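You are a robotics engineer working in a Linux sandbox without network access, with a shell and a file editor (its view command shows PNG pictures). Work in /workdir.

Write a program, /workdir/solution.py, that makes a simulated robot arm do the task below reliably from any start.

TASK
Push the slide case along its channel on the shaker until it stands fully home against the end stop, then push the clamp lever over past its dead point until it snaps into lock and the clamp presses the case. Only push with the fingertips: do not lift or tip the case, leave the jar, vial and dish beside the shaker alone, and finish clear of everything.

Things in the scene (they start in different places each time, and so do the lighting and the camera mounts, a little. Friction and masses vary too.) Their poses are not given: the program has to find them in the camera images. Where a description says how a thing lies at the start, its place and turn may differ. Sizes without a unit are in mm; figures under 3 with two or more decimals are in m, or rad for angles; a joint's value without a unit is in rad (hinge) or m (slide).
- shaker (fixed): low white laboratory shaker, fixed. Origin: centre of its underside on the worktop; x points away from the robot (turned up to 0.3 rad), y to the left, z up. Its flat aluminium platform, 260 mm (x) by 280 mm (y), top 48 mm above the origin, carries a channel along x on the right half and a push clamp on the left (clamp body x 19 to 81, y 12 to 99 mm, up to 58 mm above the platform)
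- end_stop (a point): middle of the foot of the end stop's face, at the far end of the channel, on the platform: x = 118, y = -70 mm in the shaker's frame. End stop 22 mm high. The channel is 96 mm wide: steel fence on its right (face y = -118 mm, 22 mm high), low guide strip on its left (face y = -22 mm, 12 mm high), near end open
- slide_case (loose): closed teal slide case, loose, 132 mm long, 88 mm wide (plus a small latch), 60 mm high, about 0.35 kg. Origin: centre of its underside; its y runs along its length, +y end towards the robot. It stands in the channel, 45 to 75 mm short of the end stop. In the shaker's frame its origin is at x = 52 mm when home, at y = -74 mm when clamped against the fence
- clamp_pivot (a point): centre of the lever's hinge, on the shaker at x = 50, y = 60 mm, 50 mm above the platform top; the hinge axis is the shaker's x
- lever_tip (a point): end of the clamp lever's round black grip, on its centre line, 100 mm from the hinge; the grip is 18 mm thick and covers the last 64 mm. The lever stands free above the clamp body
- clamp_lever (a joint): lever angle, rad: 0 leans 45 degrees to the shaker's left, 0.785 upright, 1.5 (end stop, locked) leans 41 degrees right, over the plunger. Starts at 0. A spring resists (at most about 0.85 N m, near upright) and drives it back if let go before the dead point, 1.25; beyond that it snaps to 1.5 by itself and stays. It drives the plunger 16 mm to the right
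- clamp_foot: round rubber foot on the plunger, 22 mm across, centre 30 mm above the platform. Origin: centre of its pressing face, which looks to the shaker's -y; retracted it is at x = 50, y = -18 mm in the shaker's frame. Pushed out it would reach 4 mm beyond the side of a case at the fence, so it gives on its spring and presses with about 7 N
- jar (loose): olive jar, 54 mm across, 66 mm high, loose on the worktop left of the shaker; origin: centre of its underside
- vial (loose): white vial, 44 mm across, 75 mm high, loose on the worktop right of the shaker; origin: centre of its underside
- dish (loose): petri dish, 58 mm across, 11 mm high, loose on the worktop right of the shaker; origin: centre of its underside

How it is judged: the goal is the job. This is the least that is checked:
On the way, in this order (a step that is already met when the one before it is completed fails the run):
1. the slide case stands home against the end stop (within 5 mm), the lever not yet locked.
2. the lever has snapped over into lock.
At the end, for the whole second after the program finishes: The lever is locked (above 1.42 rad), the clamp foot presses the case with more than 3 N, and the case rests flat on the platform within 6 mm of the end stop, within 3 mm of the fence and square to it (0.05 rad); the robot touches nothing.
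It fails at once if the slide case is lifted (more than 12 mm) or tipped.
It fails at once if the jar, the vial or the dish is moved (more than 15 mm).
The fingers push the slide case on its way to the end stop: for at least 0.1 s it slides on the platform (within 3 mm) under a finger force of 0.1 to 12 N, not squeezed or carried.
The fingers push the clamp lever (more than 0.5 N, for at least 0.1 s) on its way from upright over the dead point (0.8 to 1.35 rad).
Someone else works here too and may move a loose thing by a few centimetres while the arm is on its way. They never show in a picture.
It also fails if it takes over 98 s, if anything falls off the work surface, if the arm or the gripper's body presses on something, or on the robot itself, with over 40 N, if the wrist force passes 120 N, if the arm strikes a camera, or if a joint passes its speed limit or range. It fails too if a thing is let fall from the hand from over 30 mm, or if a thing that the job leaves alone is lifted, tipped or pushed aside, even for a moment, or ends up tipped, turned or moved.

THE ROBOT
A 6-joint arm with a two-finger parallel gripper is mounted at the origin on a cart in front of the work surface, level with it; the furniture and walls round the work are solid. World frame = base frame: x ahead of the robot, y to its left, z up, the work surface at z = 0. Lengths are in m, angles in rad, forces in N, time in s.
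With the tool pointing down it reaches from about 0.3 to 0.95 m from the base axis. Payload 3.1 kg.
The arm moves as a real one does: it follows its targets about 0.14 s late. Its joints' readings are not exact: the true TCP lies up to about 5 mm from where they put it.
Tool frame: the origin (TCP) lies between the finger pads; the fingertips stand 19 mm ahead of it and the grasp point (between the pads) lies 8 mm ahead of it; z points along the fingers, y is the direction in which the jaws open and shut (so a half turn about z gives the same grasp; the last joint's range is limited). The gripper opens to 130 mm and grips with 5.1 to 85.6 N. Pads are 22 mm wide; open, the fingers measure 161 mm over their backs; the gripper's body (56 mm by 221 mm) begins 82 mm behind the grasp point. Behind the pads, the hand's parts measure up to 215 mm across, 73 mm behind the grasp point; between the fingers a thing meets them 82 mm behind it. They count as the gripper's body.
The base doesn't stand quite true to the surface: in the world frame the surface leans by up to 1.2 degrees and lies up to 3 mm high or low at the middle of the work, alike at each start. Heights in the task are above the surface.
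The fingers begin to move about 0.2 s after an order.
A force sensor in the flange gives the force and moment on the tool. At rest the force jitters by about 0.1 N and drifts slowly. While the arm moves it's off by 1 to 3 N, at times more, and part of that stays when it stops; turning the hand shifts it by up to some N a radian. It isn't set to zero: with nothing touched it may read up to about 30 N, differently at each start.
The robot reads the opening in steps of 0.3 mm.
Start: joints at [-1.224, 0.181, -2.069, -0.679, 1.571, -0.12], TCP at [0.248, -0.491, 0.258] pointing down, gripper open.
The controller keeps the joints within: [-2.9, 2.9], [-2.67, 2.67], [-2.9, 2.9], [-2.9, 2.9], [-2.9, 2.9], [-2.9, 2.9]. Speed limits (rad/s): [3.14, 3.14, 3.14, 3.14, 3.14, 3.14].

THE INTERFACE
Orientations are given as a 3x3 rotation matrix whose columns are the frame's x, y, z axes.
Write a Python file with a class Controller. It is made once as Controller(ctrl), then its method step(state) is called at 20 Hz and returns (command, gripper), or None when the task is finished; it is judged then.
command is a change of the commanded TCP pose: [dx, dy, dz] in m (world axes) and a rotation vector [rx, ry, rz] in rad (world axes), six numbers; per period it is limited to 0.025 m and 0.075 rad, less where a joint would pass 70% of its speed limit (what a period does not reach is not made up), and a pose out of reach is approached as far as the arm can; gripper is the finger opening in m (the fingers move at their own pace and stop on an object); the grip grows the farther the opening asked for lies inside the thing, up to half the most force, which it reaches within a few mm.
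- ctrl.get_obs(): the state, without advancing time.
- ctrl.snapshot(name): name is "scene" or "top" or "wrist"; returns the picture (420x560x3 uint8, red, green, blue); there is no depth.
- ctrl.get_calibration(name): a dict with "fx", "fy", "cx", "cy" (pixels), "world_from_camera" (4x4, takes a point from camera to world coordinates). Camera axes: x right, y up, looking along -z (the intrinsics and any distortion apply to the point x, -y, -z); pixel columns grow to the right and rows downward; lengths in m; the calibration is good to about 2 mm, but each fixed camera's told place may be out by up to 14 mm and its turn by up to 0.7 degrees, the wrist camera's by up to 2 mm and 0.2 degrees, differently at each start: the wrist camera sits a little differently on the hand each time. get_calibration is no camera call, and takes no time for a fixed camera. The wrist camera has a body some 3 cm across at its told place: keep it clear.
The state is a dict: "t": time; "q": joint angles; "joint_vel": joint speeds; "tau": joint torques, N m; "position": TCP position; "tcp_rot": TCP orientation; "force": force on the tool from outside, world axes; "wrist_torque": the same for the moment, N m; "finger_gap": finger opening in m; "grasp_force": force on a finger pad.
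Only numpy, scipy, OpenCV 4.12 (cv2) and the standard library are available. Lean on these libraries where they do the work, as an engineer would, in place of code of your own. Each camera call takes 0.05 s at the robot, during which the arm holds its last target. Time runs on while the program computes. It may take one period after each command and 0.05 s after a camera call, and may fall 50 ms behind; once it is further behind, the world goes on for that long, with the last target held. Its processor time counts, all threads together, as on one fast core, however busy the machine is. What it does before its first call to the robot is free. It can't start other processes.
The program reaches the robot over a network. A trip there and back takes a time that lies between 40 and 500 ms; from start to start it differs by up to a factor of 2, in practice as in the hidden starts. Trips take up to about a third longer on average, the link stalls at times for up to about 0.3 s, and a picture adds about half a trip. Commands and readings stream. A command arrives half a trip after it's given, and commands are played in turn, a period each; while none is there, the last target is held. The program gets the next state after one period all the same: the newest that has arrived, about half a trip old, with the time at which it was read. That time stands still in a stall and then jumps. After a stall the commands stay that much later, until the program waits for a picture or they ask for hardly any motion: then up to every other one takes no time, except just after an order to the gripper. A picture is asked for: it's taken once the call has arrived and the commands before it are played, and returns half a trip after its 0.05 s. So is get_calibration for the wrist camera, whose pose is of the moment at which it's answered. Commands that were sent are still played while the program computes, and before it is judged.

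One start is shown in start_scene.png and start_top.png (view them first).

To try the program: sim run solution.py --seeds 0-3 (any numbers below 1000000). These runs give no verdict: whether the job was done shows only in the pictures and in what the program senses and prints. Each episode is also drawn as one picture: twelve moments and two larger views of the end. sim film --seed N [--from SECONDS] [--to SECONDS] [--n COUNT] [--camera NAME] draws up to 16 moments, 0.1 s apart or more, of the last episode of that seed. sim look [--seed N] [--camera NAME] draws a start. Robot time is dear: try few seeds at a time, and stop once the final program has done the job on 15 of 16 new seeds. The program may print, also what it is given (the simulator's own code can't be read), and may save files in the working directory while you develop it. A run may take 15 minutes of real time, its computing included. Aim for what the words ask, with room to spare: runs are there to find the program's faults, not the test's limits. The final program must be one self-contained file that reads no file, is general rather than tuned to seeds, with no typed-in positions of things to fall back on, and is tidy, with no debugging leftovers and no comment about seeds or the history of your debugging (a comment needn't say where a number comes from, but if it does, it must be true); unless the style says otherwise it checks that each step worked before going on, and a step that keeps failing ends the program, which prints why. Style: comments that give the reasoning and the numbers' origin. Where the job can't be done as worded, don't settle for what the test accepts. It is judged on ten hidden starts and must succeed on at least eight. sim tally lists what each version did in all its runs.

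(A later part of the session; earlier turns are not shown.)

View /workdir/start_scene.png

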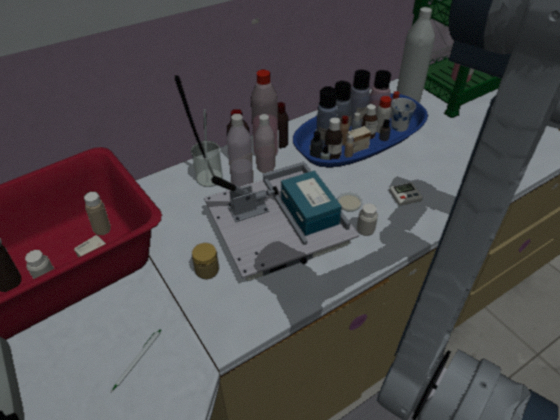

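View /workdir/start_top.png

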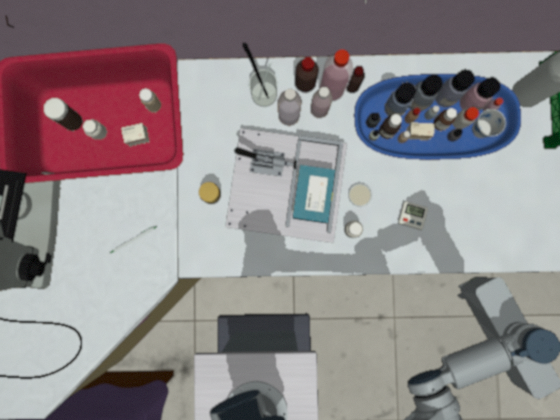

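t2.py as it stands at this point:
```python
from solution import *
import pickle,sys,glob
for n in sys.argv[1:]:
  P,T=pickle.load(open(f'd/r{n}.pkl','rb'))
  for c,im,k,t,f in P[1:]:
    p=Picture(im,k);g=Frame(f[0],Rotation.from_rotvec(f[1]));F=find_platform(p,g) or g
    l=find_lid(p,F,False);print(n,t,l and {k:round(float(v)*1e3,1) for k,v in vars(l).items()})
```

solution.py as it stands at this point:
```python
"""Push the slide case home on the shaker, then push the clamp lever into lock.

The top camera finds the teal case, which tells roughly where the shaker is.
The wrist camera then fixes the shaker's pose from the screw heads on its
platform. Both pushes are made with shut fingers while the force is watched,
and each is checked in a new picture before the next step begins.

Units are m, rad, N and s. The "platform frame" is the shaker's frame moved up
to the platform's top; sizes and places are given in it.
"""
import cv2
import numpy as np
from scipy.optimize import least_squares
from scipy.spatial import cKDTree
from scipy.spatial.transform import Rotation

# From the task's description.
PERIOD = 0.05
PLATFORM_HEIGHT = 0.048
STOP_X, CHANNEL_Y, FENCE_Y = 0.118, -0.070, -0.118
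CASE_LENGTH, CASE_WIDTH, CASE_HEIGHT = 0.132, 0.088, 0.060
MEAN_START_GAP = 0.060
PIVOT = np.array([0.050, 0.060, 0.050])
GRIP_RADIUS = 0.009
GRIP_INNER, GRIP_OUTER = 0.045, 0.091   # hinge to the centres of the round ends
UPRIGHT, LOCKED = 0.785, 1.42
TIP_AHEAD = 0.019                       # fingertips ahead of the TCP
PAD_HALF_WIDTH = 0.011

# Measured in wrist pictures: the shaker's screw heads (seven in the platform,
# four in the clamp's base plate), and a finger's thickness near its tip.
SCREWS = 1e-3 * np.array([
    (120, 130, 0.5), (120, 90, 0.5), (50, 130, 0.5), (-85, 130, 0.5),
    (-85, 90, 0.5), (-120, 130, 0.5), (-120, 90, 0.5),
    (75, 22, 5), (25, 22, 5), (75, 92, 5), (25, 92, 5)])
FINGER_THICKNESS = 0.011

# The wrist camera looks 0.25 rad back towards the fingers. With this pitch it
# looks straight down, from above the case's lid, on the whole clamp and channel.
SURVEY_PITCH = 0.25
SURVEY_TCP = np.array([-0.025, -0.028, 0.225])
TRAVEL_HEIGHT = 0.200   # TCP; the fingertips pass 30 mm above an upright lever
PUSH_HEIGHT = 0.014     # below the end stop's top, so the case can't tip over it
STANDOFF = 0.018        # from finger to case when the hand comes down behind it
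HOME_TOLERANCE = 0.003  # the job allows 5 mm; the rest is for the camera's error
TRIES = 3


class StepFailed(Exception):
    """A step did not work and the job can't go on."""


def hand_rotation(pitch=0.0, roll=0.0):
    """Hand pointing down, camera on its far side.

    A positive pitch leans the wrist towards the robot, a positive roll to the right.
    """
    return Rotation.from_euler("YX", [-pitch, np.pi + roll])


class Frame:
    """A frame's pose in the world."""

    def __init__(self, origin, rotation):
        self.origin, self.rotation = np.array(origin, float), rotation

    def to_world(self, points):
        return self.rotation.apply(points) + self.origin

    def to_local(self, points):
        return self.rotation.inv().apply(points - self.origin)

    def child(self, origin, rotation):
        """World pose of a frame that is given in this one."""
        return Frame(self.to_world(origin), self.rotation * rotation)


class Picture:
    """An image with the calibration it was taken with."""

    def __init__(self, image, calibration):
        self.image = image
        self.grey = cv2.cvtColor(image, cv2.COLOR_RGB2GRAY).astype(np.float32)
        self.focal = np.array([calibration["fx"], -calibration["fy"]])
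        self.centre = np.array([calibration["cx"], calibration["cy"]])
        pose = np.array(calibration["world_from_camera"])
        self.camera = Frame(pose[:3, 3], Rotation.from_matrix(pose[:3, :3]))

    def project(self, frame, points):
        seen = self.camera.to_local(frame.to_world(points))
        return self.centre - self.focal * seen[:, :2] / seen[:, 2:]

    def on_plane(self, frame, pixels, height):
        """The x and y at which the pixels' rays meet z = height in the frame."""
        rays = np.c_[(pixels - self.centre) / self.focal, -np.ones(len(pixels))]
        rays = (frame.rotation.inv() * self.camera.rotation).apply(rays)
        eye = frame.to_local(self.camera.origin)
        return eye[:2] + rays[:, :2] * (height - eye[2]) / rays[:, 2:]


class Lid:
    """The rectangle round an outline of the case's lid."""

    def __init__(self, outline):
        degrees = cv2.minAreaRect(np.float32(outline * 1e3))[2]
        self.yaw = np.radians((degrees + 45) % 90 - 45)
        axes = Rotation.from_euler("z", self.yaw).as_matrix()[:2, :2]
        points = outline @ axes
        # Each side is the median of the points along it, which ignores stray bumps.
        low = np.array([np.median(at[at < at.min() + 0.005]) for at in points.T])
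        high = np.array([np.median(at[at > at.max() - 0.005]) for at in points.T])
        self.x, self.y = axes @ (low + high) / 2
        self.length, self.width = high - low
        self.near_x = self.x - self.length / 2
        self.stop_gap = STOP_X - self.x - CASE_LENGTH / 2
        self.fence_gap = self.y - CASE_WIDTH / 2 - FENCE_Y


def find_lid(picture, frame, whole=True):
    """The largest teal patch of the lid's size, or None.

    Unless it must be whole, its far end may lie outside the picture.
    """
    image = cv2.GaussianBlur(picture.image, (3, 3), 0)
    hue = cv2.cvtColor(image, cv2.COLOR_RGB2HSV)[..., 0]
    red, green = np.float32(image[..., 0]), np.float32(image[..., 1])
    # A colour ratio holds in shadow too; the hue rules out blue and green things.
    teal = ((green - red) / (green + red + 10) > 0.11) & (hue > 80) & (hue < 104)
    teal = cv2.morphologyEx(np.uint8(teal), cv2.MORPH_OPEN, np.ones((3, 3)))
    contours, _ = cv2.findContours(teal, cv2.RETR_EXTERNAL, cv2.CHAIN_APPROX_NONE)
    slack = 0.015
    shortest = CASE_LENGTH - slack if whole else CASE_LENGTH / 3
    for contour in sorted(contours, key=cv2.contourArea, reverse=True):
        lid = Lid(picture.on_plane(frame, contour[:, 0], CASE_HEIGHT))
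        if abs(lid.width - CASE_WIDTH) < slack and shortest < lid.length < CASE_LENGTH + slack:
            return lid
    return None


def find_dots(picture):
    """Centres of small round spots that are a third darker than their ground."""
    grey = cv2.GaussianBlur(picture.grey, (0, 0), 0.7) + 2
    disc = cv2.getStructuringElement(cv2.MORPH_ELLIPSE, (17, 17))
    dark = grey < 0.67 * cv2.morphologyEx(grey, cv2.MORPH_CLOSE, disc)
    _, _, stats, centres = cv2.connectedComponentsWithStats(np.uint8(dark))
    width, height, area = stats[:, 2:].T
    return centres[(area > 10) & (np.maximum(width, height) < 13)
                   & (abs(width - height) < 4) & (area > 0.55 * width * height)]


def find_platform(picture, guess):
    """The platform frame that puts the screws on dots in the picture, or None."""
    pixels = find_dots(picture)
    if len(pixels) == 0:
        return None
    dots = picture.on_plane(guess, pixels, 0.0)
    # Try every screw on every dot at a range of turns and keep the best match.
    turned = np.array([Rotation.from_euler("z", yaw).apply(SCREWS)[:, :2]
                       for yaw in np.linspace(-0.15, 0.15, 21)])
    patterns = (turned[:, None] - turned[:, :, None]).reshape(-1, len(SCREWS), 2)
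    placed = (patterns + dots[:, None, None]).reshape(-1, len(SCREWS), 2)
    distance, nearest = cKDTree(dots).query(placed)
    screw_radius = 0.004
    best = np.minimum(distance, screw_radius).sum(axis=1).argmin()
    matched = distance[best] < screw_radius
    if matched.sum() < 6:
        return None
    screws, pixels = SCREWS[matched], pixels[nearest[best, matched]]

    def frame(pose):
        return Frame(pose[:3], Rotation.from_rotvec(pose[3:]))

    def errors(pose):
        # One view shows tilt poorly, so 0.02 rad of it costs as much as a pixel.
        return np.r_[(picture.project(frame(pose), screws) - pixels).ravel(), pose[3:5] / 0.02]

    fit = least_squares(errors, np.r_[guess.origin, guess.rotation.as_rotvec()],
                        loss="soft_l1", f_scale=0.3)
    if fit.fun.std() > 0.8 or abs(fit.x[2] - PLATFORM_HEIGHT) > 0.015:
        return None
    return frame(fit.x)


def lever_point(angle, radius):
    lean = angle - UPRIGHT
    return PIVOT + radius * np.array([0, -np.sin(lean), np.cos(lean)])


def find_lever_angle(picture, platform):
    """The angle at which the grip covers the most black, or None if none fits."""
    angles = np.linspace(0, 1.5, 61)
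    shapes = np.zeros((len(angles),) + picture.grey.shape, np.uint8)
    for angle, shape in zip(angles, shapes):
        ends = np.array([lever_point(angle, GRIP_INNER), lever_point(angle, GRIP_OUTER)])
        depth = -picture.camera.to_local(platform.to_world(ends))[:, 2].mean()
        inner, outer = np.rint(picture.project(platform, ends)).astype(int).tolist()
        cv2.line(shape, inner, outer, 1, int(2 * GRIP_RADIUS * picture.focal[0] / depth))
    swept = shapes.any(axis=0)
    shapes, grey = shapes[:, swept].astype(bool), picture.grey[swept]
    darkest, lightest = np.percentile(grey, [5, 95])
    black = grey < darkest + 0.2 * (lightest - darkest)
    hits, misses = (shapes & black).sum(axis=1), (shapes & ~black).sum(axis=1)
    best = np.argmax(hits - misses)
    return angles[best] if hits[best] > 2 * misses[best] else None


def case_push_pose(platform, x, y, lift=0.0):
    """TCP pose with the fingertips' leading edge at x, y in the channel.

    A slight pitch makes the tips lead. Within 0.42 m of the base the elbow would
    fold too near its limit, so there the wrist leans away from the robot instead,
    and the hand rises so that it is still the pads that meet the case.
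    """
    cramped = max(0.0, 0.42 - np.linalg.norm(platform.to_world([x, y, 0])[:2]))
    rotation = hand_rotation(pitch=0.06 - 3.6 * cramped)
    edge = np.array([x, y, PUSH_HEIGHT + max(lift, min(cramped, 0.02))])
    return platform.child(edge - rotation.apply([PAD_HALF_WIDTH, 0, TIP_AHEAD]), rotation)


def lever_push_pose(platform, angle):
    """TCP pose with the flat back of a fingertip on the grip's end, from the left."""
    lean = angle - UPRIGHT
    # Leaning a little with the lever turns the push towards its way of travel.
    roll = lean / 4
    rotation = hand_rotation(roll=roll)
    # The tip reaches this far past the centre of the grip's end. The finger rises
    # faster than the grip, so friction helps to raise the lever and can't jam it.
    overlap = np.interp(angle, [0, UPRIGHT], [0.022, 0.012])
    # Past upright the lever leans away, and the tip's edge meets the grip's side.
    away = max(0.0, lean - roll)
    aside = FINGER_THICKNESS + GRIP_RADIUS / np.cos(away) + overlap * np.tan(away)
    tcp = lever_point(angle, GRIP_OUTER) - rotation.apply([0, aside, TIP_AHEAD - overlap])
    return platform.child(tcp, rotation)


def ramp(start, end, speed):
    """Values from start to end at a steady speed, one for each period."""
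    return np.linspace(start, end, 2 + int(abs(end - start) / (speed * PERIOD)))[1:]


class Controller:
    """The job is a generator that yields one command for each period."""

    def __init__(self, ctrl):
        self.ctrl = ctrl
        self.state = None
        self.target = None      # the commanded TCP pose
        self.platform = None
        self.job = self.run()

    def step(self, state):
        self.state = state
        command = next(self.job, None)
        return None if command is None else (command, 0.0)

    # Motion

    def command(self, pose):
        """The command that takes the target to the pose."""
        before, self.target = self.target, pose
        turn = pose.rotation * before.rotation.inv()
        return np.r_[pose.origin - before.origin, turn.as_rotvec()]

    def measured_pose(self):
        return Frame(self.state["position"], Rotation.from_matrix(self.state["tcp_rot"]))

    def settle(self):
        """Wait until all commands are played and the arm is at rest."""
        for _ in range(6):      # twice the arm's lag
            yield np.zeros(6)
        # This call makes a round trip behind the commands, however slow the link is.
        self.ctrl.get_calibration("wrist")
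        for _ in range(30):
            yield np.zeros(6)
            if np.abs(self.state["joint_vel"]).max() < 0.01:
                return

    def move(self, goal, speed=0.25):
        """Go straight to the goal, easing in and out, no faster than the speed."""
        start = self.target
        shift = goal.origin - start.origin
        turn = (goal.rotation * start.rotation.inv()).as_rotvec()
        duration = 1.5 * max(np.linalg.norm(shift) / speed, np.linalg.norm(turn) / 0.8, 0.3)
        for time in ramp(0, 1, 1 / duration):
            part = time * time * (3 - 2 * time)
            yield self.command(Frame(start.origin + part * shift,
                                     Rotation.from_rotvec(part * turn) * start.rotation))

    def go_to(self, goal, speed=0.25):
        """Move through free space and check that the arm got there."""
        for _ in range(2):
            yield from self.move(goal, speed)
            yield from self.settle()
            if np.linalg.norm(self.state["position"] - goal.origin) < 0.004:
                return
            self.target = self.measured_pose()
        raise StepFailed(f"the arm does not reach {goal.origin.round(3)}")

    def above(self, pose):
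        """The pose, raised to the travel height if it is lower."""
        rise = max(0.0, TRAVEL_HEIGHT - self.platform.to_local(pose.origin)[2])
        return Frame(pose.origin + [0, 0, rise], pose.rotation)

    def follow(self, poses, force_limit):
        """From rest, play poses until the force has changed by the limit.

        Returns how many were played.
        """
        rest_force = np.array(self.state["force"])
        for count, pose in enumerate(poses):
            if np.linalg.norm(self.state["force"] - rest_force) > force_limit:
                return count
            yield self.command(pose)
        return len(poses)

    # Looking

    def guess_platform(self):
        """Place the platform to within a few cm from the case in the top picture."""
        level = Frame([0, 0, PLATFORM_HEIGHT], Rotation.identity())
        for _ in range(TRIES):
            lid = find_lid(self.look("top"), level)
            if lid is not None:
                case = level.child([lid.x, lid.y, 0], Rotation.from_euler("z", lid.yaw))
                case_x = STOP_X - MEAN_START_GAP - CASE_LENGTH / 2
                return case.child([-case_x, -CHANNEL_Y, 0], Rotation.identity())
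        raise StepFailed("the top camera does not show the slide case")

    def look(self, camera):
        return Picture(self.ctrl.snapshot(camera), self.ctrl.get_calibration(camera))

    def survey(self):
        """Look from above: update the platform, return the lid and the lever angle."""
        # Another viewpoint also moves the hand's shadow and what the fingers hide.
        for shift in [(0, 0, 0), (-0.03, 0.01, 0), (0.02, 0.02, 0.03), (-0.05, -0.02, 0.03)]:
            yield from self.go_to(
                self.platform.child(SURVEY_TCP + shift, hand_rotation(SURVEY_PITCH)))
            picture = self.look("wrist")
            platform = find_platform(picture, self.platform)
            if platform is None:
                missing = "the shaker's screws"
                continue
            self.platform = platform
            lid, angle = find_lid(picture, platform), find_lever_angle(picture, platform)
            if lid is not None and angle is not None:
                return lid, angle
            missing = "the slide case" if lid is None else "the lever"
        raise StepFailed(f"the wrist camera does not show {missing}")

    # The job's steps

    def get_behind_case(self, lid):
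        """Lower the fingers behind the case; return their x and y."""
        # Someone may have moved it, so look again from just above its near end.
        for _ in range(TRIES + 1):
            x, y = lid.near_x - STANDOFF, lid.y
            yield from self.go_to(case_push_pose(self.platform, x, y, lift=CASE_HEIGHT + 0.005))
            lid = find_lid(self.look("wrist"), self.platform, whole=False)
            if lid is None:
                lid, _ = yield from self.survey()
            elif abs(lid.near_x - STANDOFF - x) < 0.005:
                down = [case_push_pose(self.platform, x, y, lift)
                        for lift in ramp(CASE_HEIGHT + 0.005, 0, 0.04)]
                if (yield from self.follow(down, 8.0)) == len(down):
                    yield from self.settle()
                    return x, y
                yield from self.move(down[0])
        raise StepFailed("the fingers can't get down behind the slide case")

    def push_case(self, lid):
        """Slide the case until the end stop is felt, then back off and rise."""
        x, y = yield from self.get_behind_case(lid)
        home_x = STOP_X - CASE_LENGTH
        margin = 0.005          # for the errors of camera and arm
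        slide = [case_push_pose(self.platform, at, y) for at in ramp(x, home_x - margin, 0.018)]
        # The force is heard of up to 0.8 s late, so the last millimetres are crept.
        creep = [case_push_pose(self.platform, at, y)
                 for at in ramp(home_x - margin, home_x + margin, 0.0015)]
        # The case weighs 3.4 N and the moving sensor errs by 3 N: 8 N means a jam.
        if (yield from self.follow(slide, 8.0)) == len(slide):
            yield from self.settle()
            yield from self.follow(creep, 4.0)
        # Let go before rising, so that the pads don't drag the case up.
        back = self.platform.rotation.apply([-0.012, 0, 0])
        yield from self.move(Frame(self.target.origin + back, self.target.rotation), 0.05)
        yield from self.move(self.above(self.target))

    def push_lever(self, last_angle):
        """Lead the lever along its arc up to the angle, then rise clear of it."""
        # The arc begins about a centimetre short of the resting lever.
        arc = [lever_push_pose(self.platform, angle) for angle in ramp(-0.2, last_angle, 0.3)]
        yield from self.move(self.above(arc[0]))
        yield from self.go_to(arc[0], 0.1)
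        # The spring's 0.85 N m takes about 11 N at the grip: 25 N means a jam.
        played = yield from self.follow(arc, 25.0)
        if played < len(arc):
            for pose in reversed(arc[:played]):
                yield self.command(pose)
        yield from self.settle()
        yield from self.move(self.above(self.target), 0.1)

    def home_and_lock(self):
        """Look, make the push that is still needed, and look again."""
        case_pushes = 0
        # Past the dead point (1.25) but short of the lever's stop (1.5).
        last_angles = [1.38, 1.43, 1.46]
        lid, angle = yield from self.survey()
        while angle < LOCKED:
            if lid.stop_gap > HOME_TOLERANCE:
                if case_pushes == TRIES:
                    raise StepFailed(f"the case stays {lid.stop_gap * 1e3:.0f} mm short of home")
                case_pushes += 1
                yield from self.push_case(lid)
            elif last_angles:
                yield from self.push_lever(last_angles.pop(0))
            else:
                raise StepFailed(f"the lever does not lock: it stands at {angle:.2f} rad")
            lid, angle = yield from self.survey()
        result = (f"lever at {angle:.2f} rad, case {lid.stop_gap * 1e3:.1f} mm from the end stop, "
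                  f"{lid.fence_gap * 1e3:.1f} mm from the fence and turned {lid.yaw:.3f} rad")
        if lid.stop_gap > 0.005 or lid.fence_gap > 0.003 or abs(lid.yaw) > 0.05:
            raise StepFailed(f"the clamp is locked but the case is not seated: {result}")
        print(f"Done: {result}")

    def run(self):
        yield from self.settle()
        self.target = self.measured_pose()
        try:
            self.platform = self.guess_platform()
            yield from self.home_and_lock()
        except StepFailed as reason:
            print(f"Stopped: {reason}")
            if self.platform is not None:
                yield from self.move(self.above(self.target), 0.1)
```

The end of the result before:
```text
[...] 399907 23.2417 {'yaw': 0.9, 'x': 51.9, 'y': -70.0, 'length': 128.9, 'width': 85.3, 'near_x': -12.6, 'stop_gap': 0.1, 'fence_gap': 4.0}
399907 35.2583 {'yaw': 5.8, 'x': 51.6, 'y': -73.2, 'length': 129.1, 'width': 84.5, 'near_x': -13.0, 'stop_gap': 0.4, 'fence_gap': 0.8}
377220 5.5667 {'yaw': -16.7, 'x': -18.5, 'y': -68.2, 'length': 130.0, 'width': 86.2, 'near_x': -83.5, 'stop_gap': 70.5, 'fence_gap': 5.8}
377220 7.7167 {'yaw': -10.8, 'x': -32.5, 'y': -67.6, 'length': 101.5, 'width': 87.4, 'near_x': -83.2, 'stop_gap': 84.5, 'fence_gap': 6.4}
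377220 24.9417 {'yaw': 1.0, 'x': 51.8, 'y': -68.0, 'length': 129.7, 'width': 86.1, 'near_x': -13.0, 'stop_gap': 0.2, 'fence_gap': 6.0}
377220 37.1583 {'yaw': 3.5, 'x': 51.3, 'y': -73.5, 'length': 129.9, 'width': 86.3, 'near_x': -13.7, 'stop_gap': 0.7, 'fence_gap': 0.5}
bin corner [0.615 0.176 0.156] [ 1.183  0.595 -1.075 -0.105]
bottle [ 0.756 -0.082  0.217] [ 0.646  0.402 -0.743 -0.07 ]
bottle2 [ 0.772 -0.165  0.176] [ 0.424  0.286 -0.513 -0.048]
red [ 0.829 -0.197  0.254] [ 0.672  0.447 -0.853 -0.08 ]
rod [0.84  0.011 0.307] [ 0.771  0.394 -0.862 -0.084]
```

```bash
cd /workdir; python3 - <<'E'
s=open('solution.py').read()
def R(a,b):
    global s
    assert s.count(a)==1,a
    s=s.replace(a,b)
R('''way of travel.
    roll = lean / 4''','''way of travel.
    # More would dip the end of the hand's long body towards things near the shaker.
    roll = lean / 6''')
R('[0.022, 0.012]','[0.020, 0.012]')
R('''ramp(-0.2, last_angle, 0.3)]
        yield from self.move(self.above(arc[0]))
''','''ramp(-0.15, last_angle, 0.3)]
        beside = arc[0].shifted(self.platform.rotation.apply([0, 0.010, 0]))
        yield from self.move(self.above(beside))
        yield from self.move(beside, 0.1)
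''')
R('''    def child(self''','''    def shifted(self, offset):
        return Frame(self.origin + offset, self.rotation)

    def child(self''')
R('Frame(pose.origin + [0, 0, rise], pose.rotation)','pose.shifted([0, 0, rise])')
R('Frame(self.target.origin + back, self.target.rotation)','self.target.shifted(back)')
R('home_x + margin,','home_x + 2 * margin,')
open('solution.py','w').write(s)
E
cat solution.py tail.py > dev.py; sim run dev.py --seeds 12,20,27,28,29
```

```text
seed 12: ran (37.3 s)
  peaks (forces smoothed over 0.04 s; joint_speed as a share of its limit): {'wrist_N': 15.59, 'joint_speed': 0.32}
  printed:
    5.7 [ 0.5209 -0.0161  0.0432] [-0.0018  0.0002 -0.1948] gap 64.3 fence 2.9 size 129.8 86.4 yaw -0.022 lever 0.00
      follow 7.7-9.9 33 33 [ 0.2 -0.1  0.1] [-107.3  -71.1   33.2]
      follow 10.4-14.6 85 85 [-1.6  0.4  0.8] [-31.1 -71.1  32.3]
      follow 15.2-20.4 104 201 [-2.5  1.1  3.2] [-23.4 -71.1  32.3]
    23.3 [ 0.5215 -0.0154  0.0439] [-0.      0.0023 -0.1934] gap -0.1 fence 3.7 size 128.9 86.2 yaw 0.001 lever 0.00
      follow 27.5-32.6 102 102 [1.3 2.4 3.9] [ 50.   35.9 135.1]
    35.4 [ 0.5213 -0.0164  0.0437] [-0.0025  0.0032 -0.1945] gap 0.2 fence 0.5 size 129.0 86.1 yaw -0.005 lever 1.50
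    Done: lever at 1.50 rad, case 0.2 mm from the end stop, 0.5 mm from the fence and turned -0.005 rad
    d/r380906.pkl pics 5 q3 -2.73
seed 20: ran (39.77 s)
  peaks (forces smoothed over 0.04 s; joint_speed as a share of its limit): {'wrist_N': 16.86, 'joint_speed': 0.3}
  printed:
    5.8 [ 0.5495 -0.0744  0.0439] [0.0004 0.0023 0.0115] gap 62.1 fence 2.1 size 129.7 85.6 yaw 0.030 lever 0.00
      follow 8.3-10.8 33 33 [-0.3 -0.2 -0.3] [-105.1  -71.9   32.3]
      follow 11.5-15.6 83 83 [-1.   0.2  0.2] [-31.1 -71.9  32.3]
      follow 16.3-21.7 107 201 [-3.5 -0.3  2.4] [-23.1 -71.9  32.3]
    24.5 [ 0.5502 -0.0737  0.0439] [-0.0062  0.0074  0.0155] gap 0.9 fence -0.2 size 129.2 86.3 yaw -0.002 lever 0.00
      follow 29.3-34.4 102 102 [0.2 1.7 6.3] [ 50.   35.9 135.1]
    37.5 [ 0.5502 -0.0742  0.0437] [-0.0038  0.0098  0.015 ] gap 1.3 fence 0.1 size 129.4 85.6 yaw 0.003 lever 1.50
    Done: lever at 1.50 rad, case 1.3 mm from the end stop, 0.1 mm from the fence and turned 0.003 rad
    d/r410754.pkl pics 5 q3 -2.54
seed 27: ran (37.31 s)
  peaks (forces smoothed over 0.04 s; joint_speed as a share of its limit): {'wrist_N': 14.25, 'joint_speed': 0.31}
  printed:
    7.2 [ 0.5718 -0.0699  0.0415] [-0.0017  0.0019 -0.1067] gap 47.1 fence 5.2 size 129.6 86.5 yaw -0.012 lever 0.03
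      follow 9.3-11.5 33 33 [-0.5  0.6 -0.2] [-90.  -68.8  32.3]
      follow 12.1-15.4 66 66 [-1.8  0.4  1.5] [-31.1 -68.8  32.3]
      follow 15.9-20.4 89 201 [-3.5  0.8  2.6] [-24.5 -68.8  32.3]
    23.1 [ 0.572  -0.0692  0.0413] [-0.0018  0.0001 -0.1056] gap 0.5 fence 6.2 size 130.1 86.4 yaw 0.001 lever 0.03
      follow 27.4-32.5 102 102 [0.3 0.6 2. ] [ 50.   35.9 135.1]
    35.4 [ 0.5717 -0.0699  0.0413] [-0.0035  0.0015 -0.1066] gap 0.2 fence 0.3 size 130.1 86.4 yaw 0.003 lever 1.50
    Done: lever at 1.50 rad, case 0.2 mm from the end stop, 0.3 mm from the fence and turned 0.003 rad
    d/r395698.pkl pics 6 q3 -2.48
seed 28: ran (40.35 s)
  peaks (forces smoothed over 0.04 s; joint_speed as a share of its limit): {'wrist_N': 13.91, 'joint_speed': 0.29}
  printed:
    6.3 [ 0.5587 -0.0123  0.0405] [-0.0016 -0.0012 -0.2824] gap 73.5 fence 3.5 size 130.0 87.2 yaw 0.026 lever 0.00
      follow 8.8-11.3 33 33 [ 0.2  0.1 -0.4] [-116.6  -70.5   32.3]
      follow 12.0-16.8 96 96 [-0.2 -0.4  0.9] [-31.1 -70.5  32.3]
      follow 17.5-21.8 87 201 [-3.2  0.2  2.7] [-24.6 -70.5  32.3]
    24.9 [ 0.5589 -0.0121  0.0411] [-0.0004 -0.0023 -0.2825] gap -0.1 fence 2.1 size 130.6 86.2 yaw 0.003 lever 0.00
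      follow 29.7-34.8 102 102 [1.7 2.  5.1] [ 50.   35.9 135.1]
    38.1 [ 0.5591 -0.0127  0.0417] [-0.0018  0.0003 -0.2808] gap 0.7 fence 0.7 size 129.8 87.1 yaw 0.001 lever 1.48
    Done: lever at 1.48 rad, case 0.7 mm from the end stop, 0.7 mm from the fence and turned 0.001 rad
    d/r371471.pkl pics 5 q3 -2.67
seed 29: ran (37.6 s, 0.05 s of it while the program computed)
  peaks (forces smoothed over 0.04 s; joint_speed as a share of its limit): {'wrist_N': 14.43, 'joint_speed': 0.3}
  printed:
    5.0 [ 0.5065 -0.1153  0.0436] [-0.003   0.0014 -0.1399] gap 70.9 fence 2.0 size 128.7 84.9 yaw -0.009 lever 0.00
      follow 7.1-9.3 33 33 [-0.   0.6  0.3] [-113.4  -72.    32.3]
      follow 10.0-14.6 92 92 [-1.5  0.2  0.4] [-31.1 -72.   32.3]
      follow 15.1-20.7 111 201 [-2.7  0.9  3.3] [-22.8 -72.   32.3]
    23.5 [ 0.507  -0.1149  0.0436] [-0.0016  0.0012 -0.1383] gap 0.2 fence 2.2 size 129.2 85.5 yaw 0.001 lever 0.00
      follow 27.8-32.9 102 102 [1.7 1.9 3.5] [ 50.   35.9 135.1]
    35.7 [ 0.5067 -0.1156  0.0437] [ 0.0005  0.0008 -0.1396] gap 0.4 fence 0.7 size 129.2 85.5 yaw 0.004 lever 1.50
    Done: lever at 1.50 rad, case 0.4 mm from the end stop, 0.7 mm from the fence and turned 0.004 rad
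    d/r407517.pkl pics 5 q3 -2.69
seed 12 drawn, picture: /workdir/pics/film_12_12.png
seed 20 drawn, picture: /workdir/pics/film_12_20.png
seed 27 drawn, picture: /workdir/pics/film_12_27.png
seed 28 drawn, picture: /workdir/pics/film_12_28.png
seed 29 drawn, picture: /workdir/pics/film_12_29.png
5 run
```

```bash
cd /workdir; python3 t2.py 395698; python3 - <<'E'
from solution import *
import pickle
R=[]
for n in (395698,410754,371471):
  P,T=pickle.load(open(f'd/r{n}.pkl','rb'));r=[]
  for c,im,k,t,f in [P[1],P[2],P[-1]]:
    d=find_dots(Picture(im,k));im=im.copy()
    for u in d: cv2.circle(im,tuple(np.rint(u).astype(int).tolist()),8,(255,0,0))
    r.append(im)
  R.append(np.hstack(r))
cv2.imwrite('m.png',np.vstack(R)[:,:,::-1])
E
cat solution.py tail.py > stress.py; cat >> stress.py <<'E'
STANDOFF=0.06
B2=Controller
class Controller(B2):
    n=0;m=0
    def push_case(s,lid):
        global STOP_X,STANDOFF
        s.n+=1
        if s.n==1:
            lid.near_x+=.03;STOP_X-=.02
        yield from super().push_case(lid)
        STOP_X=.118;STANDOFF=.018
    def push_lever(s,a):
        s.m+=1
        yield from super().push_lever(1.1 if s.m==1 else a)
E
sim run stress.py --seeds 12
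```

View /workdir/m.png

```text
395698 5.6333 {'yaw': 2.1, 'x': -16.6, 'y': -65.7, 'length': 127.2, 'width': 83.6, 'near_x': -80.2, 'stop_gap': 68.6, 'fence_gap': 8.3}
395698 7.2417 {'yaw': -11.6, 'x': 4.9, 'y': -68.8, 'length': 129.6, 'width': 86.5, 'near_x': -59.9, 'stop_gap': 47.1, 'fence_gap': 5.2}
395698 9.2917 {'yaw': -6.4, 'x': -8.6, 'y': -68.7, 'length': 102.7, 'width': 87.2, 'near_x': -60.0, 'stop_gap': 60.6, 'fence_gap': 5.3}
395698 23.0917 {'yaw': 1.0, 'x': 51.5, 'y': -67.8, 'length': 130.1, 'width': 86.4, 'near_x': -13.5, 'stop_gap': 0.5, 'fence_gap': 6.2}
395698 35.3667 {'yaw': 3.0, 'x': 51.8, 'y': -73.7, 'length': 130.1, 'width': 86.4, 'near_x': -13.3, 'stop_gap': 0.2, 'fence_gap': 0.3}
seed 12: ran (70.34 s)
  peaks (forces smoothed over 0.04 s; joint_speed as a share of its limit): {'wrist_N': 15.91, 'joint_speed': 0.33}
  printed:
    5.7 [ 0.5209 -0.0161  0.0432] [-0.0018  0.0002 -0.1948] gap 64.3 fence 2.9 size 129.8 86.4 yaw -0.022 lever 0.00
      follow 9.3-11.4 33 33 [-0.3 -0.4  0.3] [-145.4  -71.3   53.9]
      follow 12.0-17.4 108 108 [-1.3  0.3 -0.3] [-51.1 -71.3  32.3]
      follow 17.9-27.9 200 200 [-0.4  0.2  1.6] [-36.1 -71.3  32.3]
    30.7 [ 0.5216 -0.0152  0.044 ] [-0.0021  0.0032 -0.1927] gap 11.7 fence 3.3 size 129.7 86.1 yaw 0.001 lever 0.00
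      follow 32.6-34.8 33 33 [ 0.  -0.5  1.1] [-54.7 -70.7  32.3]
      follow 35.4-36.7 27 27 [-1.4  0.3  0.7] [-31.1 -70.7  32.3]
      follow 37.3-42.0 95 201 [-3.3  0.8  2.3] [-24.  -70.7  32.3]
    44.8 [ 0.5215 -0.0151  0.0437] [-0.0012  0.001  -0.1937] gap -0.2 fence 3.5 size 129.1 86.4 yaw 0.004 lever 0.00
      follow 49.1-53.3 84 84 [0.5 8.  9.2] [ 50.   55.  144.7]
    56.0 [ 0.5213 -0.0162  0.0437] [-0.0018  0.0026 -0.1947] gap 0.2 fence 1.9 size 129.0 86.3 yaw 0.004 lever 0.00
      follow 60.2-65.5 106 106 [0.5 1.2 0.8] [ 50.   33.  132.7]
    68.3 [ 0.5214 -0.0163  0.0434] [-0.0011  0.0034 -0.1942] gap 0.3 fence 0.4 size 129.2 85.5 yaw 0.002 lever 1.50
    Done: lever at 1.50 rad, case 0.3 mm from the end stop, 0.4 mm from the fence and turned 0.002 rad
    d/r380906.pkl pics 9 q3 -2.73
seed 12 drawn, picture: /workdir/pics/film_13_12.png
1 run
```

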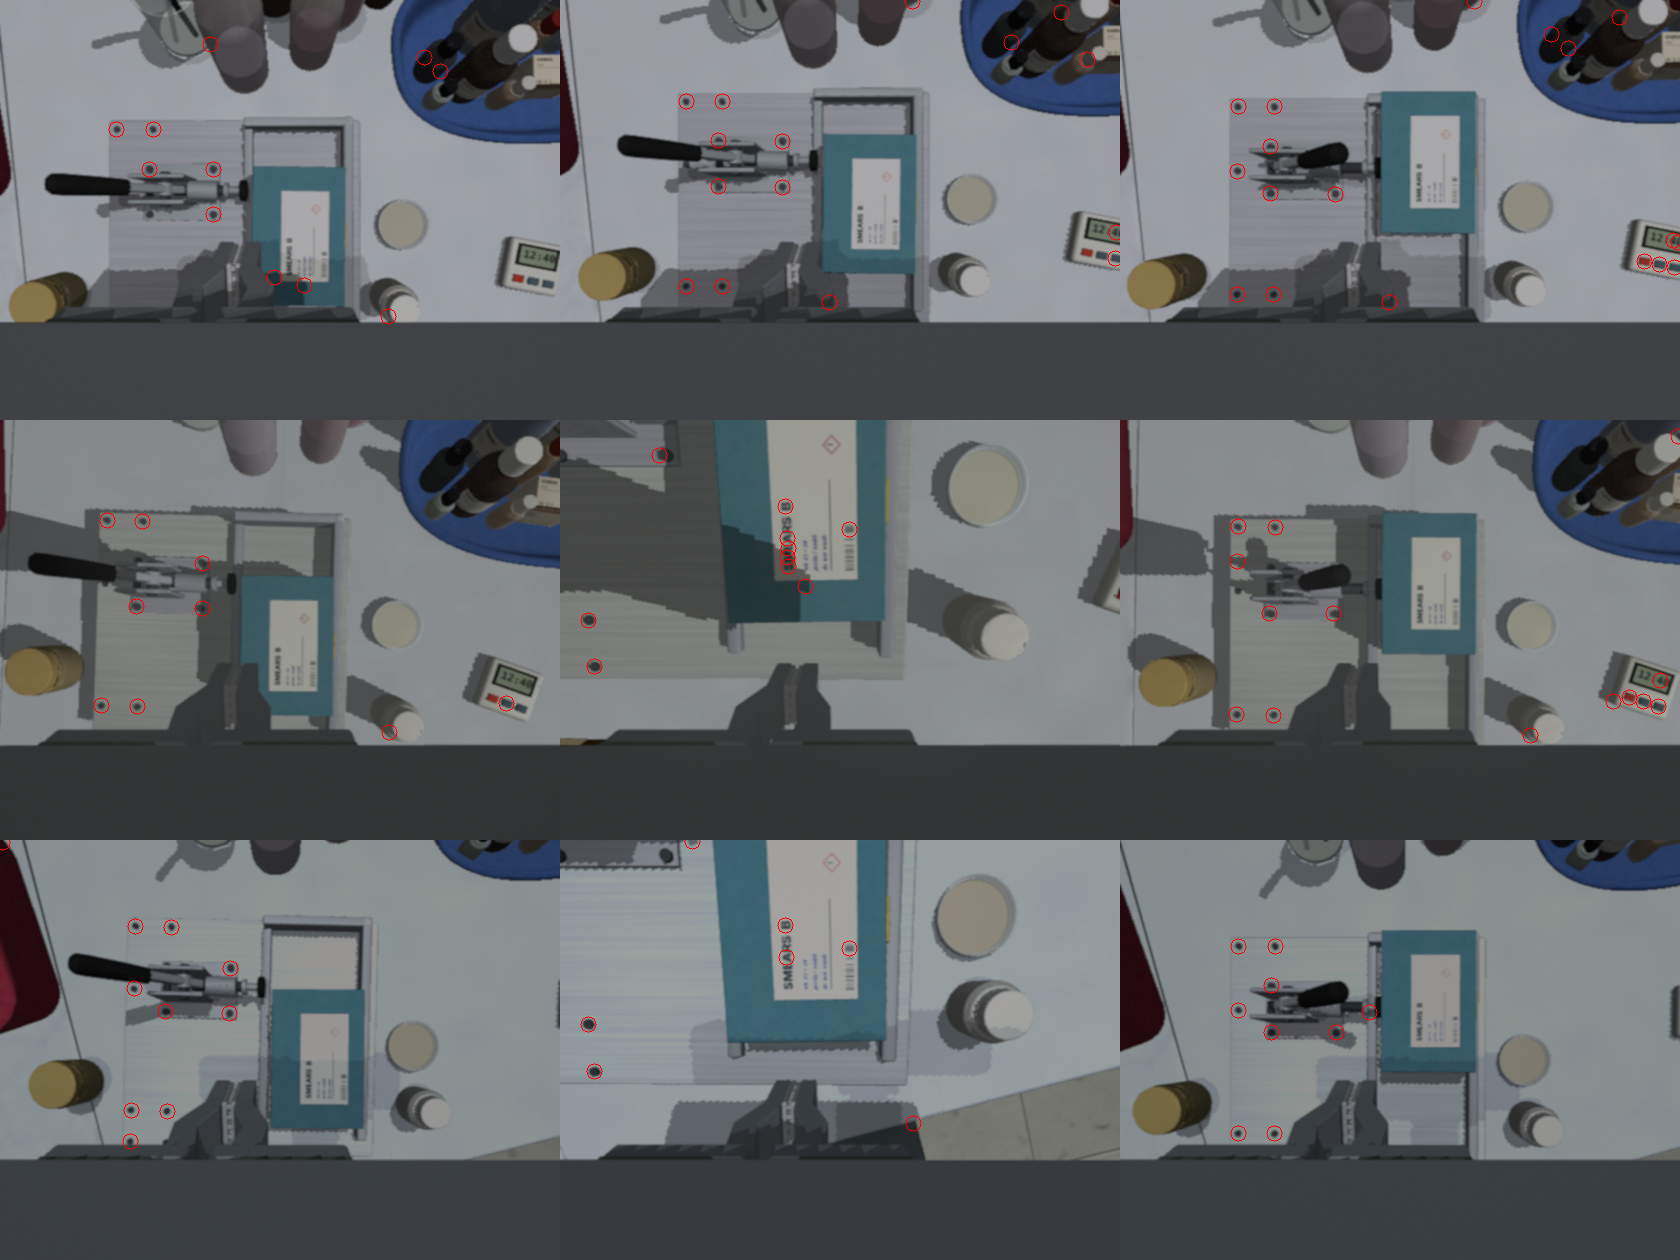

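```bash
cd /workdir; python3 - <<'E'
s=open('solution.py').read()
def R(a,b):
    global s
    assert s.count(a)==1,a
    s=s.replace(a,b)
R('[-0.025, -0.028, 0.225]','[-0.045, -0.028, 0.225]')
R('[(0, 0, 0), (-0.03, 0.01, 0), (0.02, 0.02, 0.03), (-0.05, -0.02, 0.03)]','[(0, 0, 0), (-0.01, 0.015, 0.04), (0.02, -0.02, 0.04), (-0.01, 0, 0.07)]')
open('solution.py','w').write(s)
E
sim run solution.py --seeds 1000-1007
```

```text
seed 1000: ran (38.16 s)
  peaks (forces smoothed over 0.04 s; joint_speed as a share of its limit): {'wrist_N': 13.63, 'joint_speed': 0.28}
  printed:
    Done: lever at 1.50 rad, case -0.5 mm from the end stop, 0.2 mm from the fence and turned 0.002 rad
seed 1001: ran (38.73 s)
  peaks (forces smoothed over 0.04 s; joint_speed as a share of its limit): {'wrist_N': 12.48, 'joint_speed': 0.29}
  printed:
    Done: lever at 1.50 rad, case -0.1 mm from the end stop, 0.3 mm from the fence and turned 0.002 rad
seed 1002: ran (37.43 s)
  peaks (forces smoothed over 0.04 s; joint_speed as a share of its limit): {'wrist_N': 15.43, 'joint_speed': 0.27}
  printed:
    Done: lever at 1.48 rad, case -0.3 mm from the end stop, 0.4 mm from the fence and turned 0.003 rad
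seed 1003: ran (37.26 s)
  peaks (forces smoothed over 0.04 s; joint_speed as a share of its limit): {'wrist_N': 15.84, 'joint_speed': 0.27}
  printed:
    Done: lever at 1.50 rad, case 0.2 mm from the end stop, 0.2 mm from the fence and turned 0.003 rad
seed 1004: ran (38.02 s)
  peaks (forces smoothed over 0.04 s; joint_speed as a share of its limit): {'wrist_N': 14.57, 'joint_speed': 0.28}
  printed:
    Done: lever at 1.50 rad, case 0.0 mm from the end stop, 0.6 mm from the fence and turned 0.004 rad
seed 1005: ran (35.0 s)
  peaks (forces smoothed over 0.04 s; joint_speed as a share of its limit): {'wrist_N': 13.83, 'joint_speed': 0.31}
  printed:
    Done: lever at 1.50 rad, case 0.1 mm from the end stop, 0.2 mm from the fence and turned 0.003 rad
seed 1006: ran (35.43 s, 0.06 s of it while the program computed)
  peaks (forces smoothed over 0.04 s; joint_speed as a share of its limit): {'wrist_N': 15.47, 'joint_speed': 0.29}
  printed:
    Done: lever at 1.50 rad, case -0.2 mm from the end stop, 0.2 mm from the fence and turned 0.004 rad
seed 1007: ran (37.05 s)
  peaks (forces smoothed over 0.04 s; joint_speed as a share of its limit): {'wrist_N': 15.21, 'joint_speed': 0.29}
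  printed:
    Done: lever at 1.50 rad, case 0.2 mm from the end stop, 0.3 mm from the fence and turned -0.009 rad
seed 1000 drawn, picture: /workdir/pics/film_21_1000.png
seed 1001 drawn, picture: /workdir/pics/film_21_1001.png
seed 1002 drawn, picture: /workdir/pics/film_21_1002.png
seed 1003 drawn, picture: /workdir/pics/film_21_1003.png
seed 1004 drawn, picture: /workdir/pics/film_21_1004.png
seed 1005 drawn, picture: /workdir/pics/film_21_1005.png
seed 1006 drawn, picture: /workdir/pics/film_21_1006.png
seed 1007 drawn, picture: /workdir/pics/film_21_1007.png
8 run
```

```bash
cd /workdir; sim run solution.py --seeds 1008-1015 | grep -v drawn; sim tally; python3 - <<'E'
import cv2,numpy as np,glob,subprocess
T=[]
for s in range(1000,1016):
    f=subprocess.run(f'sim look --seed {s} --camera top',shell=True,capture_output=True,text=True).stdout.split()[-1]
    a=cv2.imread(f);b=cv2.resize(cv2.imread(glob.glob(f'pics/film_*_{s}.png')[0])[675:,600:],(560,420))
    t=np.hstack([a[40:290,150:410],b[40:290,150:410]]);cv2.putText(t,str(s),(5,245),0,.6,(0,0,255),2);T.append(t)
cv2.imwrite('m.png',np.vstack([np.hstack(T[k:k+4]) for k in range(0,16,4)]))
W=[cv2.resize(cv2.imread(glob.glob(f'pics/film_*_{s}.png')[0])[675:1025,:600],(480,280)) for s in range(1000,1016)]
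cv2.imwrite('m2.png',np.vstack([np.hstack(W[k:k+4]) for k in range(0,16,4)]))
E
```

View /workdir/m.png

View /workdir/m2.png

```text
seed 1008: ran (36.01 s)
  peaks (forces smoothed over 0.04 s; joint_speed as a share of its limit): {'wrist_N': 18.19, 'joint_speed': 0.25}
  printed:
    Done: lever at 1.50 rad, case -0.5 mm from the end stop, 0.1 mm from the fence and turned 0.005 rad
seed 1009: ran (38.53 s)
  peaks (forces smoothed over 0.04 s; joint_speed as a share of its limit): {'wrist_N': 14.93, 'joint_speed': 0.28}
  printed:
    Done: lever at 1.48 rad, case -0.3 mm from the end stop, 0.1 mm from the fence and turned -0.000 rad
seed 1010: ran (35.64 s)
  peaks (forces smoothed over 0.04 s; joint_speed as a share of its limit): {'wrist_N': 13.58, 'joint_speed': 0.28}
  printed:
    Done: lever at 1.48 rad, case -0.4 mm from the end stop, 0.7 mm from the fence and turned -0.007 rad
seed 1011: ran (40.53 s)
  peaks (forces smoothed over 0.04 s; joint_speed as a share of its limit): {'wrist_N': 14.64, 'joint_speed': 0.27}
  printed:
    Done: lever at 1.48 rad, case -0.2 mm from the end stop, -0.2 mm from the fence and turned 0.004 rad
seed 1012: ran (37.01 s)
  peaks (forces smoothed over 0.04 s; joint_speed as a share of its limit): {'wrist_N': 18.47, 'joint_speed': 0.26}
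  printed:
    Done: lever at 1.50 rad, case 0.3 mm from the end stop, 0.6 mm from the fence and turned 0.005 rad
seed 1013: ran (37.28 s, 0.05 s of it while the program computed)
  peaks (forces smoothed over 0.04 s; joint_speed as a share of its limit): {'wrist_N': 15.1, 'joint_speed': 0.27}
  printed:
    Done: lever at 1.50 rad, case -0.3 mm from the end stop, -0.2 mm from the fence and turned 0.003 rad
seed 1014: ran (38.33 s)
  peaks (forces smoothed over 0.04 s; joint_speed as a share of its limit): {'wrist_N': 15.66, 'joint_speed': 0.25}
  printed:
    Done: lever at 1.50 rad, case -0.2 mm from the end stop, 0.5 mm from the fence and turned 0.005 rad
seed 1015: ran (37.62 s)
  peaks (forces smoothed over 0.04 s; joint_speed as a share of its limit): {'wrist_N': 11.65, 'joint_speed': 0.28}
  printed:
    Done: lever at 1.50 rad, case 0.2 mm from the end stop, 0.3 mm from the fence and turned 0.001 rad
8 run
version 1, p0.py: 1 runs, on seeds 1; peak wrist force 0 N, highest fall 0 mm, largest shift of a thing to be left alone 0 mm
version 2, p1.py: 4 runs, on seeds 1-2,4,6; peak wrist force 4 N, highest fall 0 mm, largest shift of a thing to be left alone 0 mm
version 3, dev.py: 2 runs, on seeds 1,11; peak wrist force 14 N, highest fall 0 mm, largest shift of a thing to be left alone 0 mm
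version 4, dev.py: 5 runs, on seeds 12,20,27-29; peak wrist force 17 N, highest fall 0 mm, largest shift of a thing to be left alone 0 mm
version 5, stress.py: 1 runs, on seeds 12; peak wrist force 16 N, highest fall 0 mm, largest shift of a thing to be left alone 0 mm
version 6, solution.py as it stands: 16 runs, on seeds 1000-1015; peak wrist force 18 N, highest fall 0 mm, largest shift of a thing to be left alone 0 mm
```

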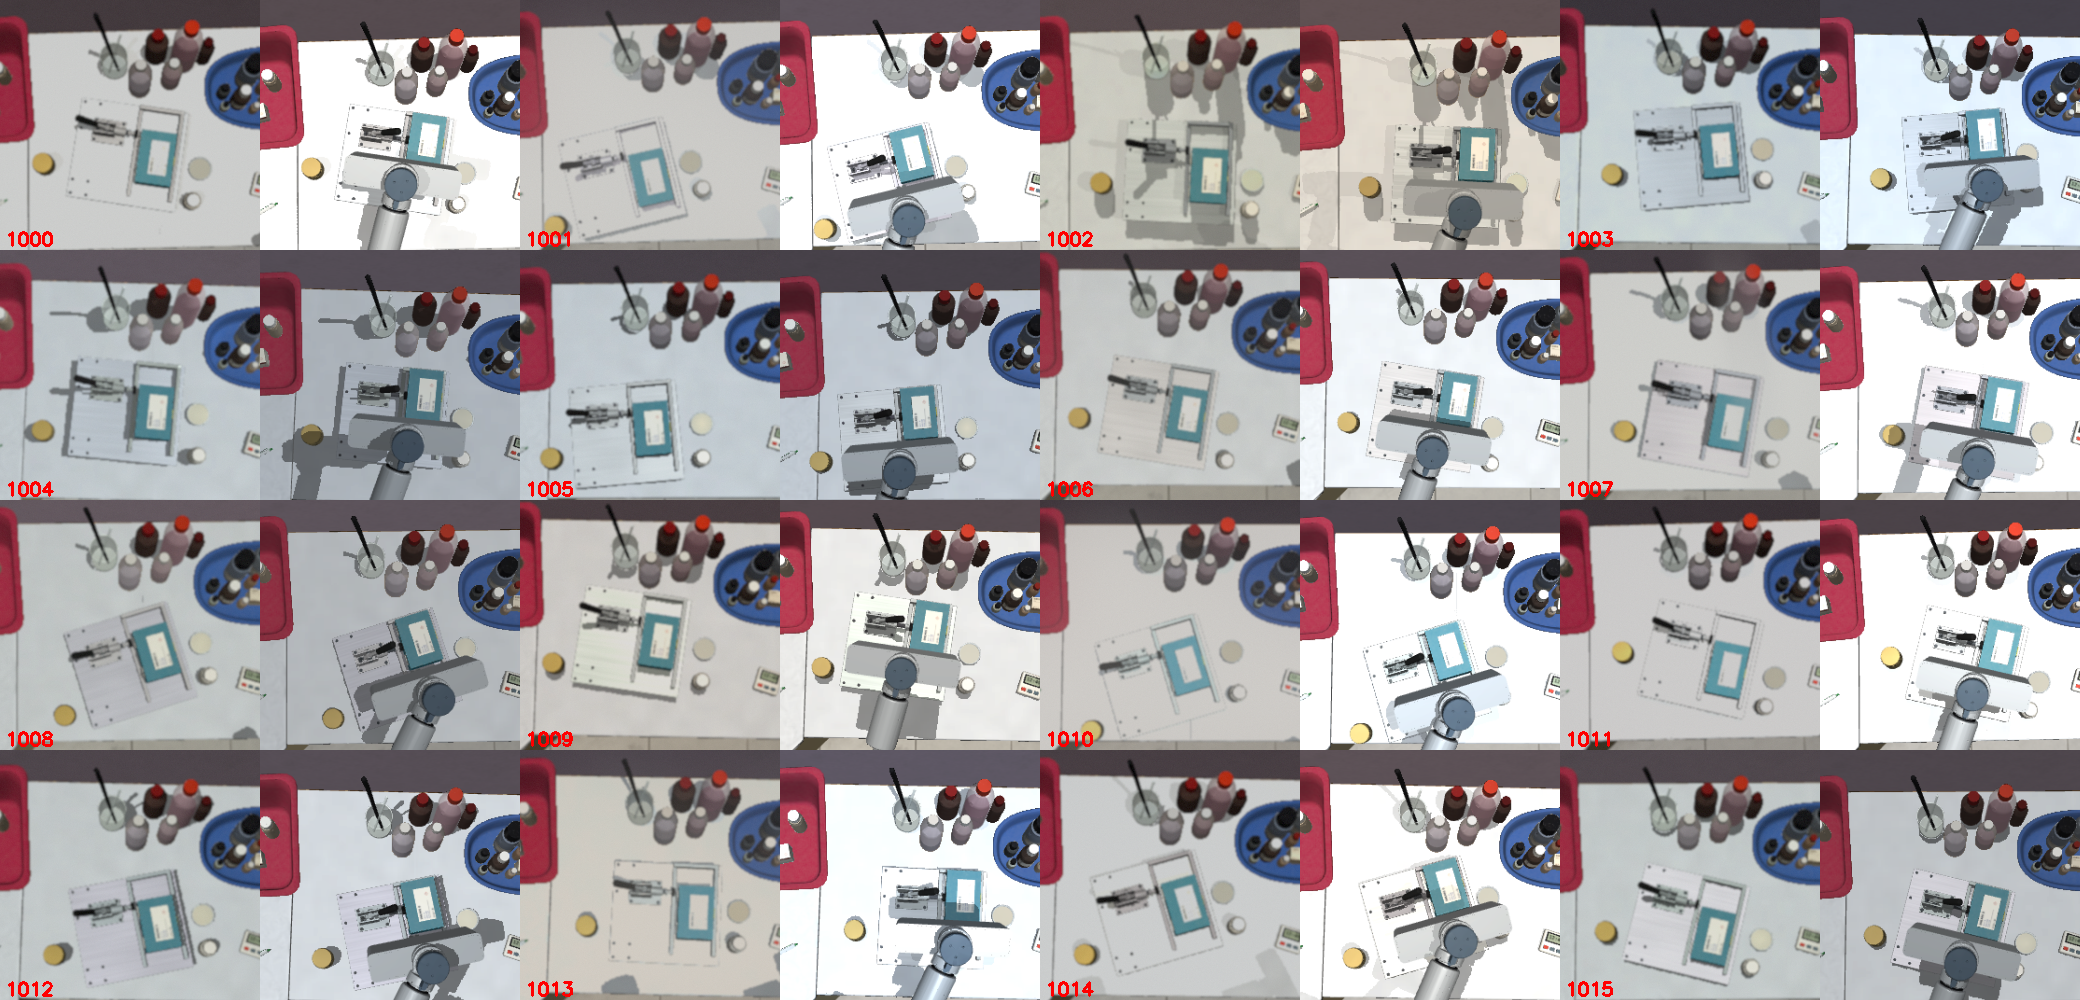

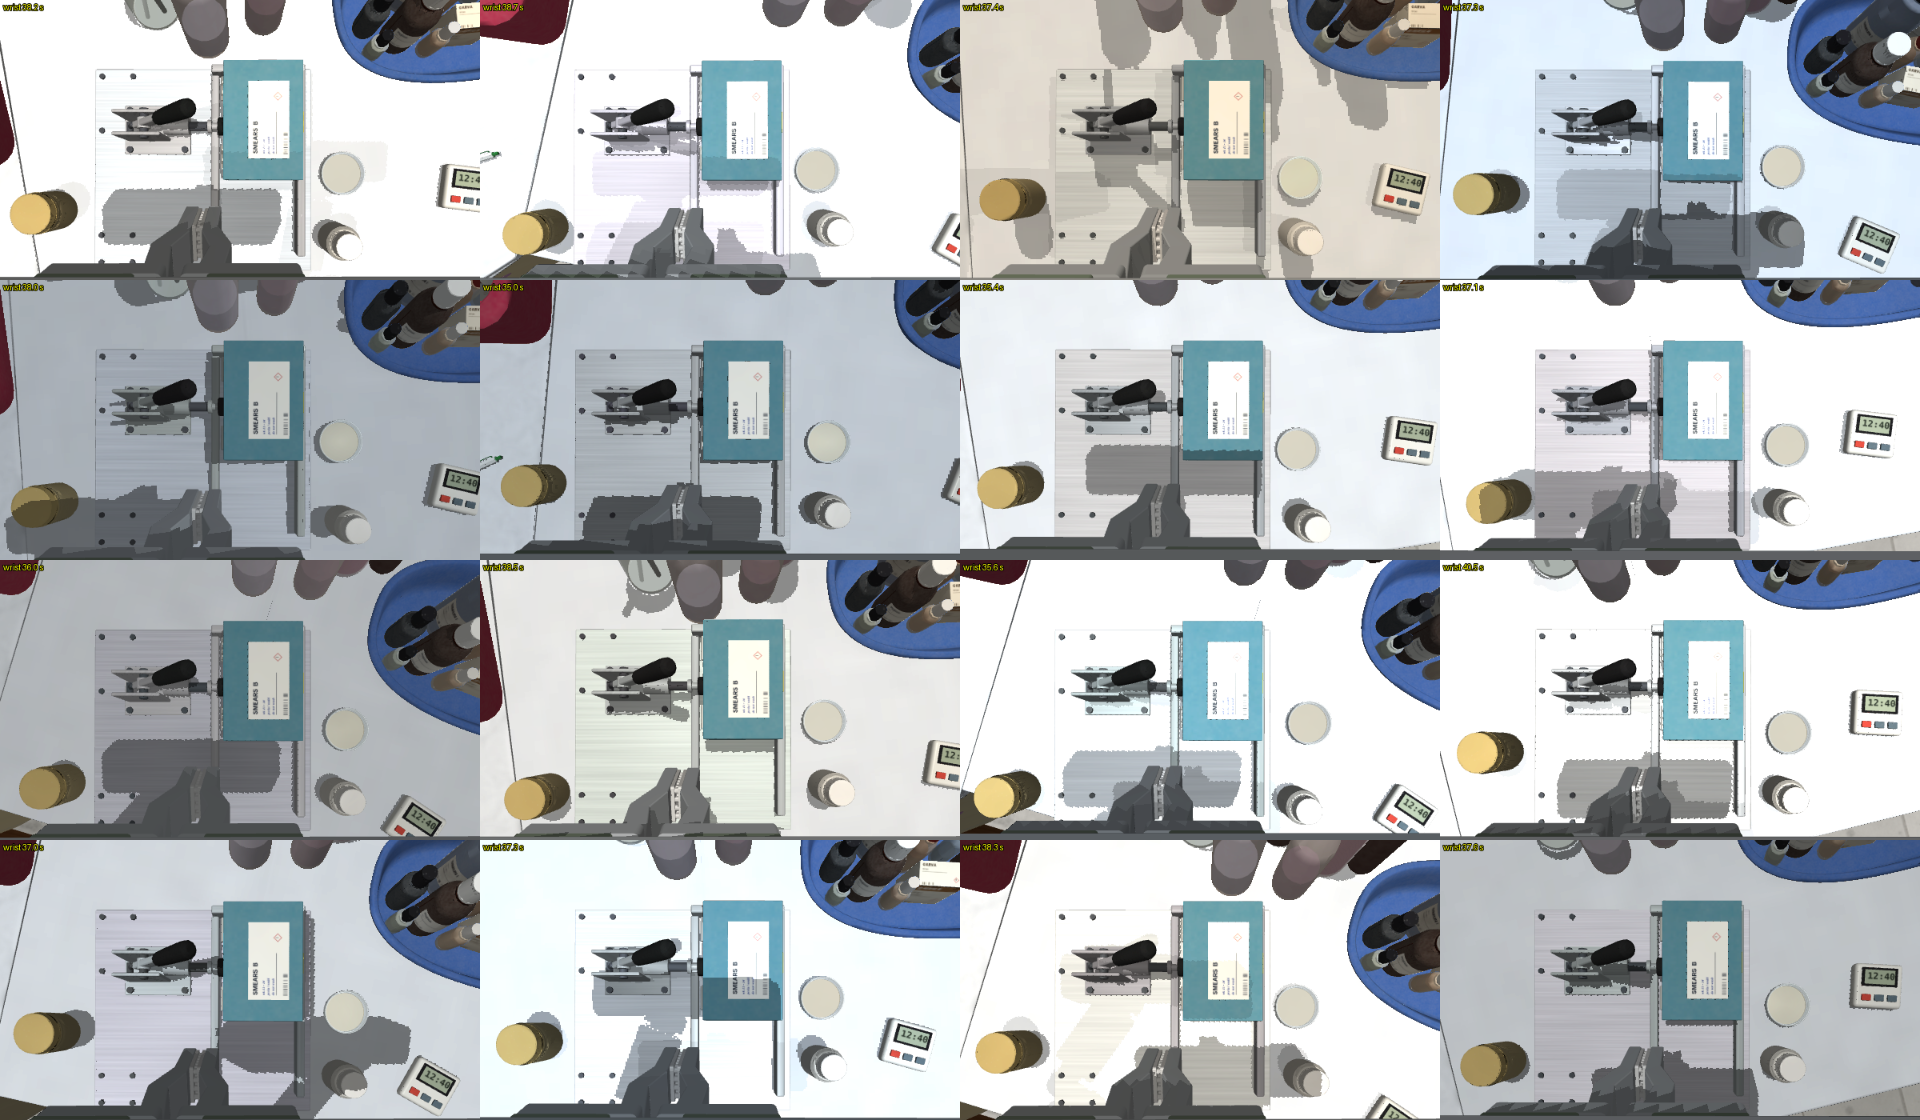

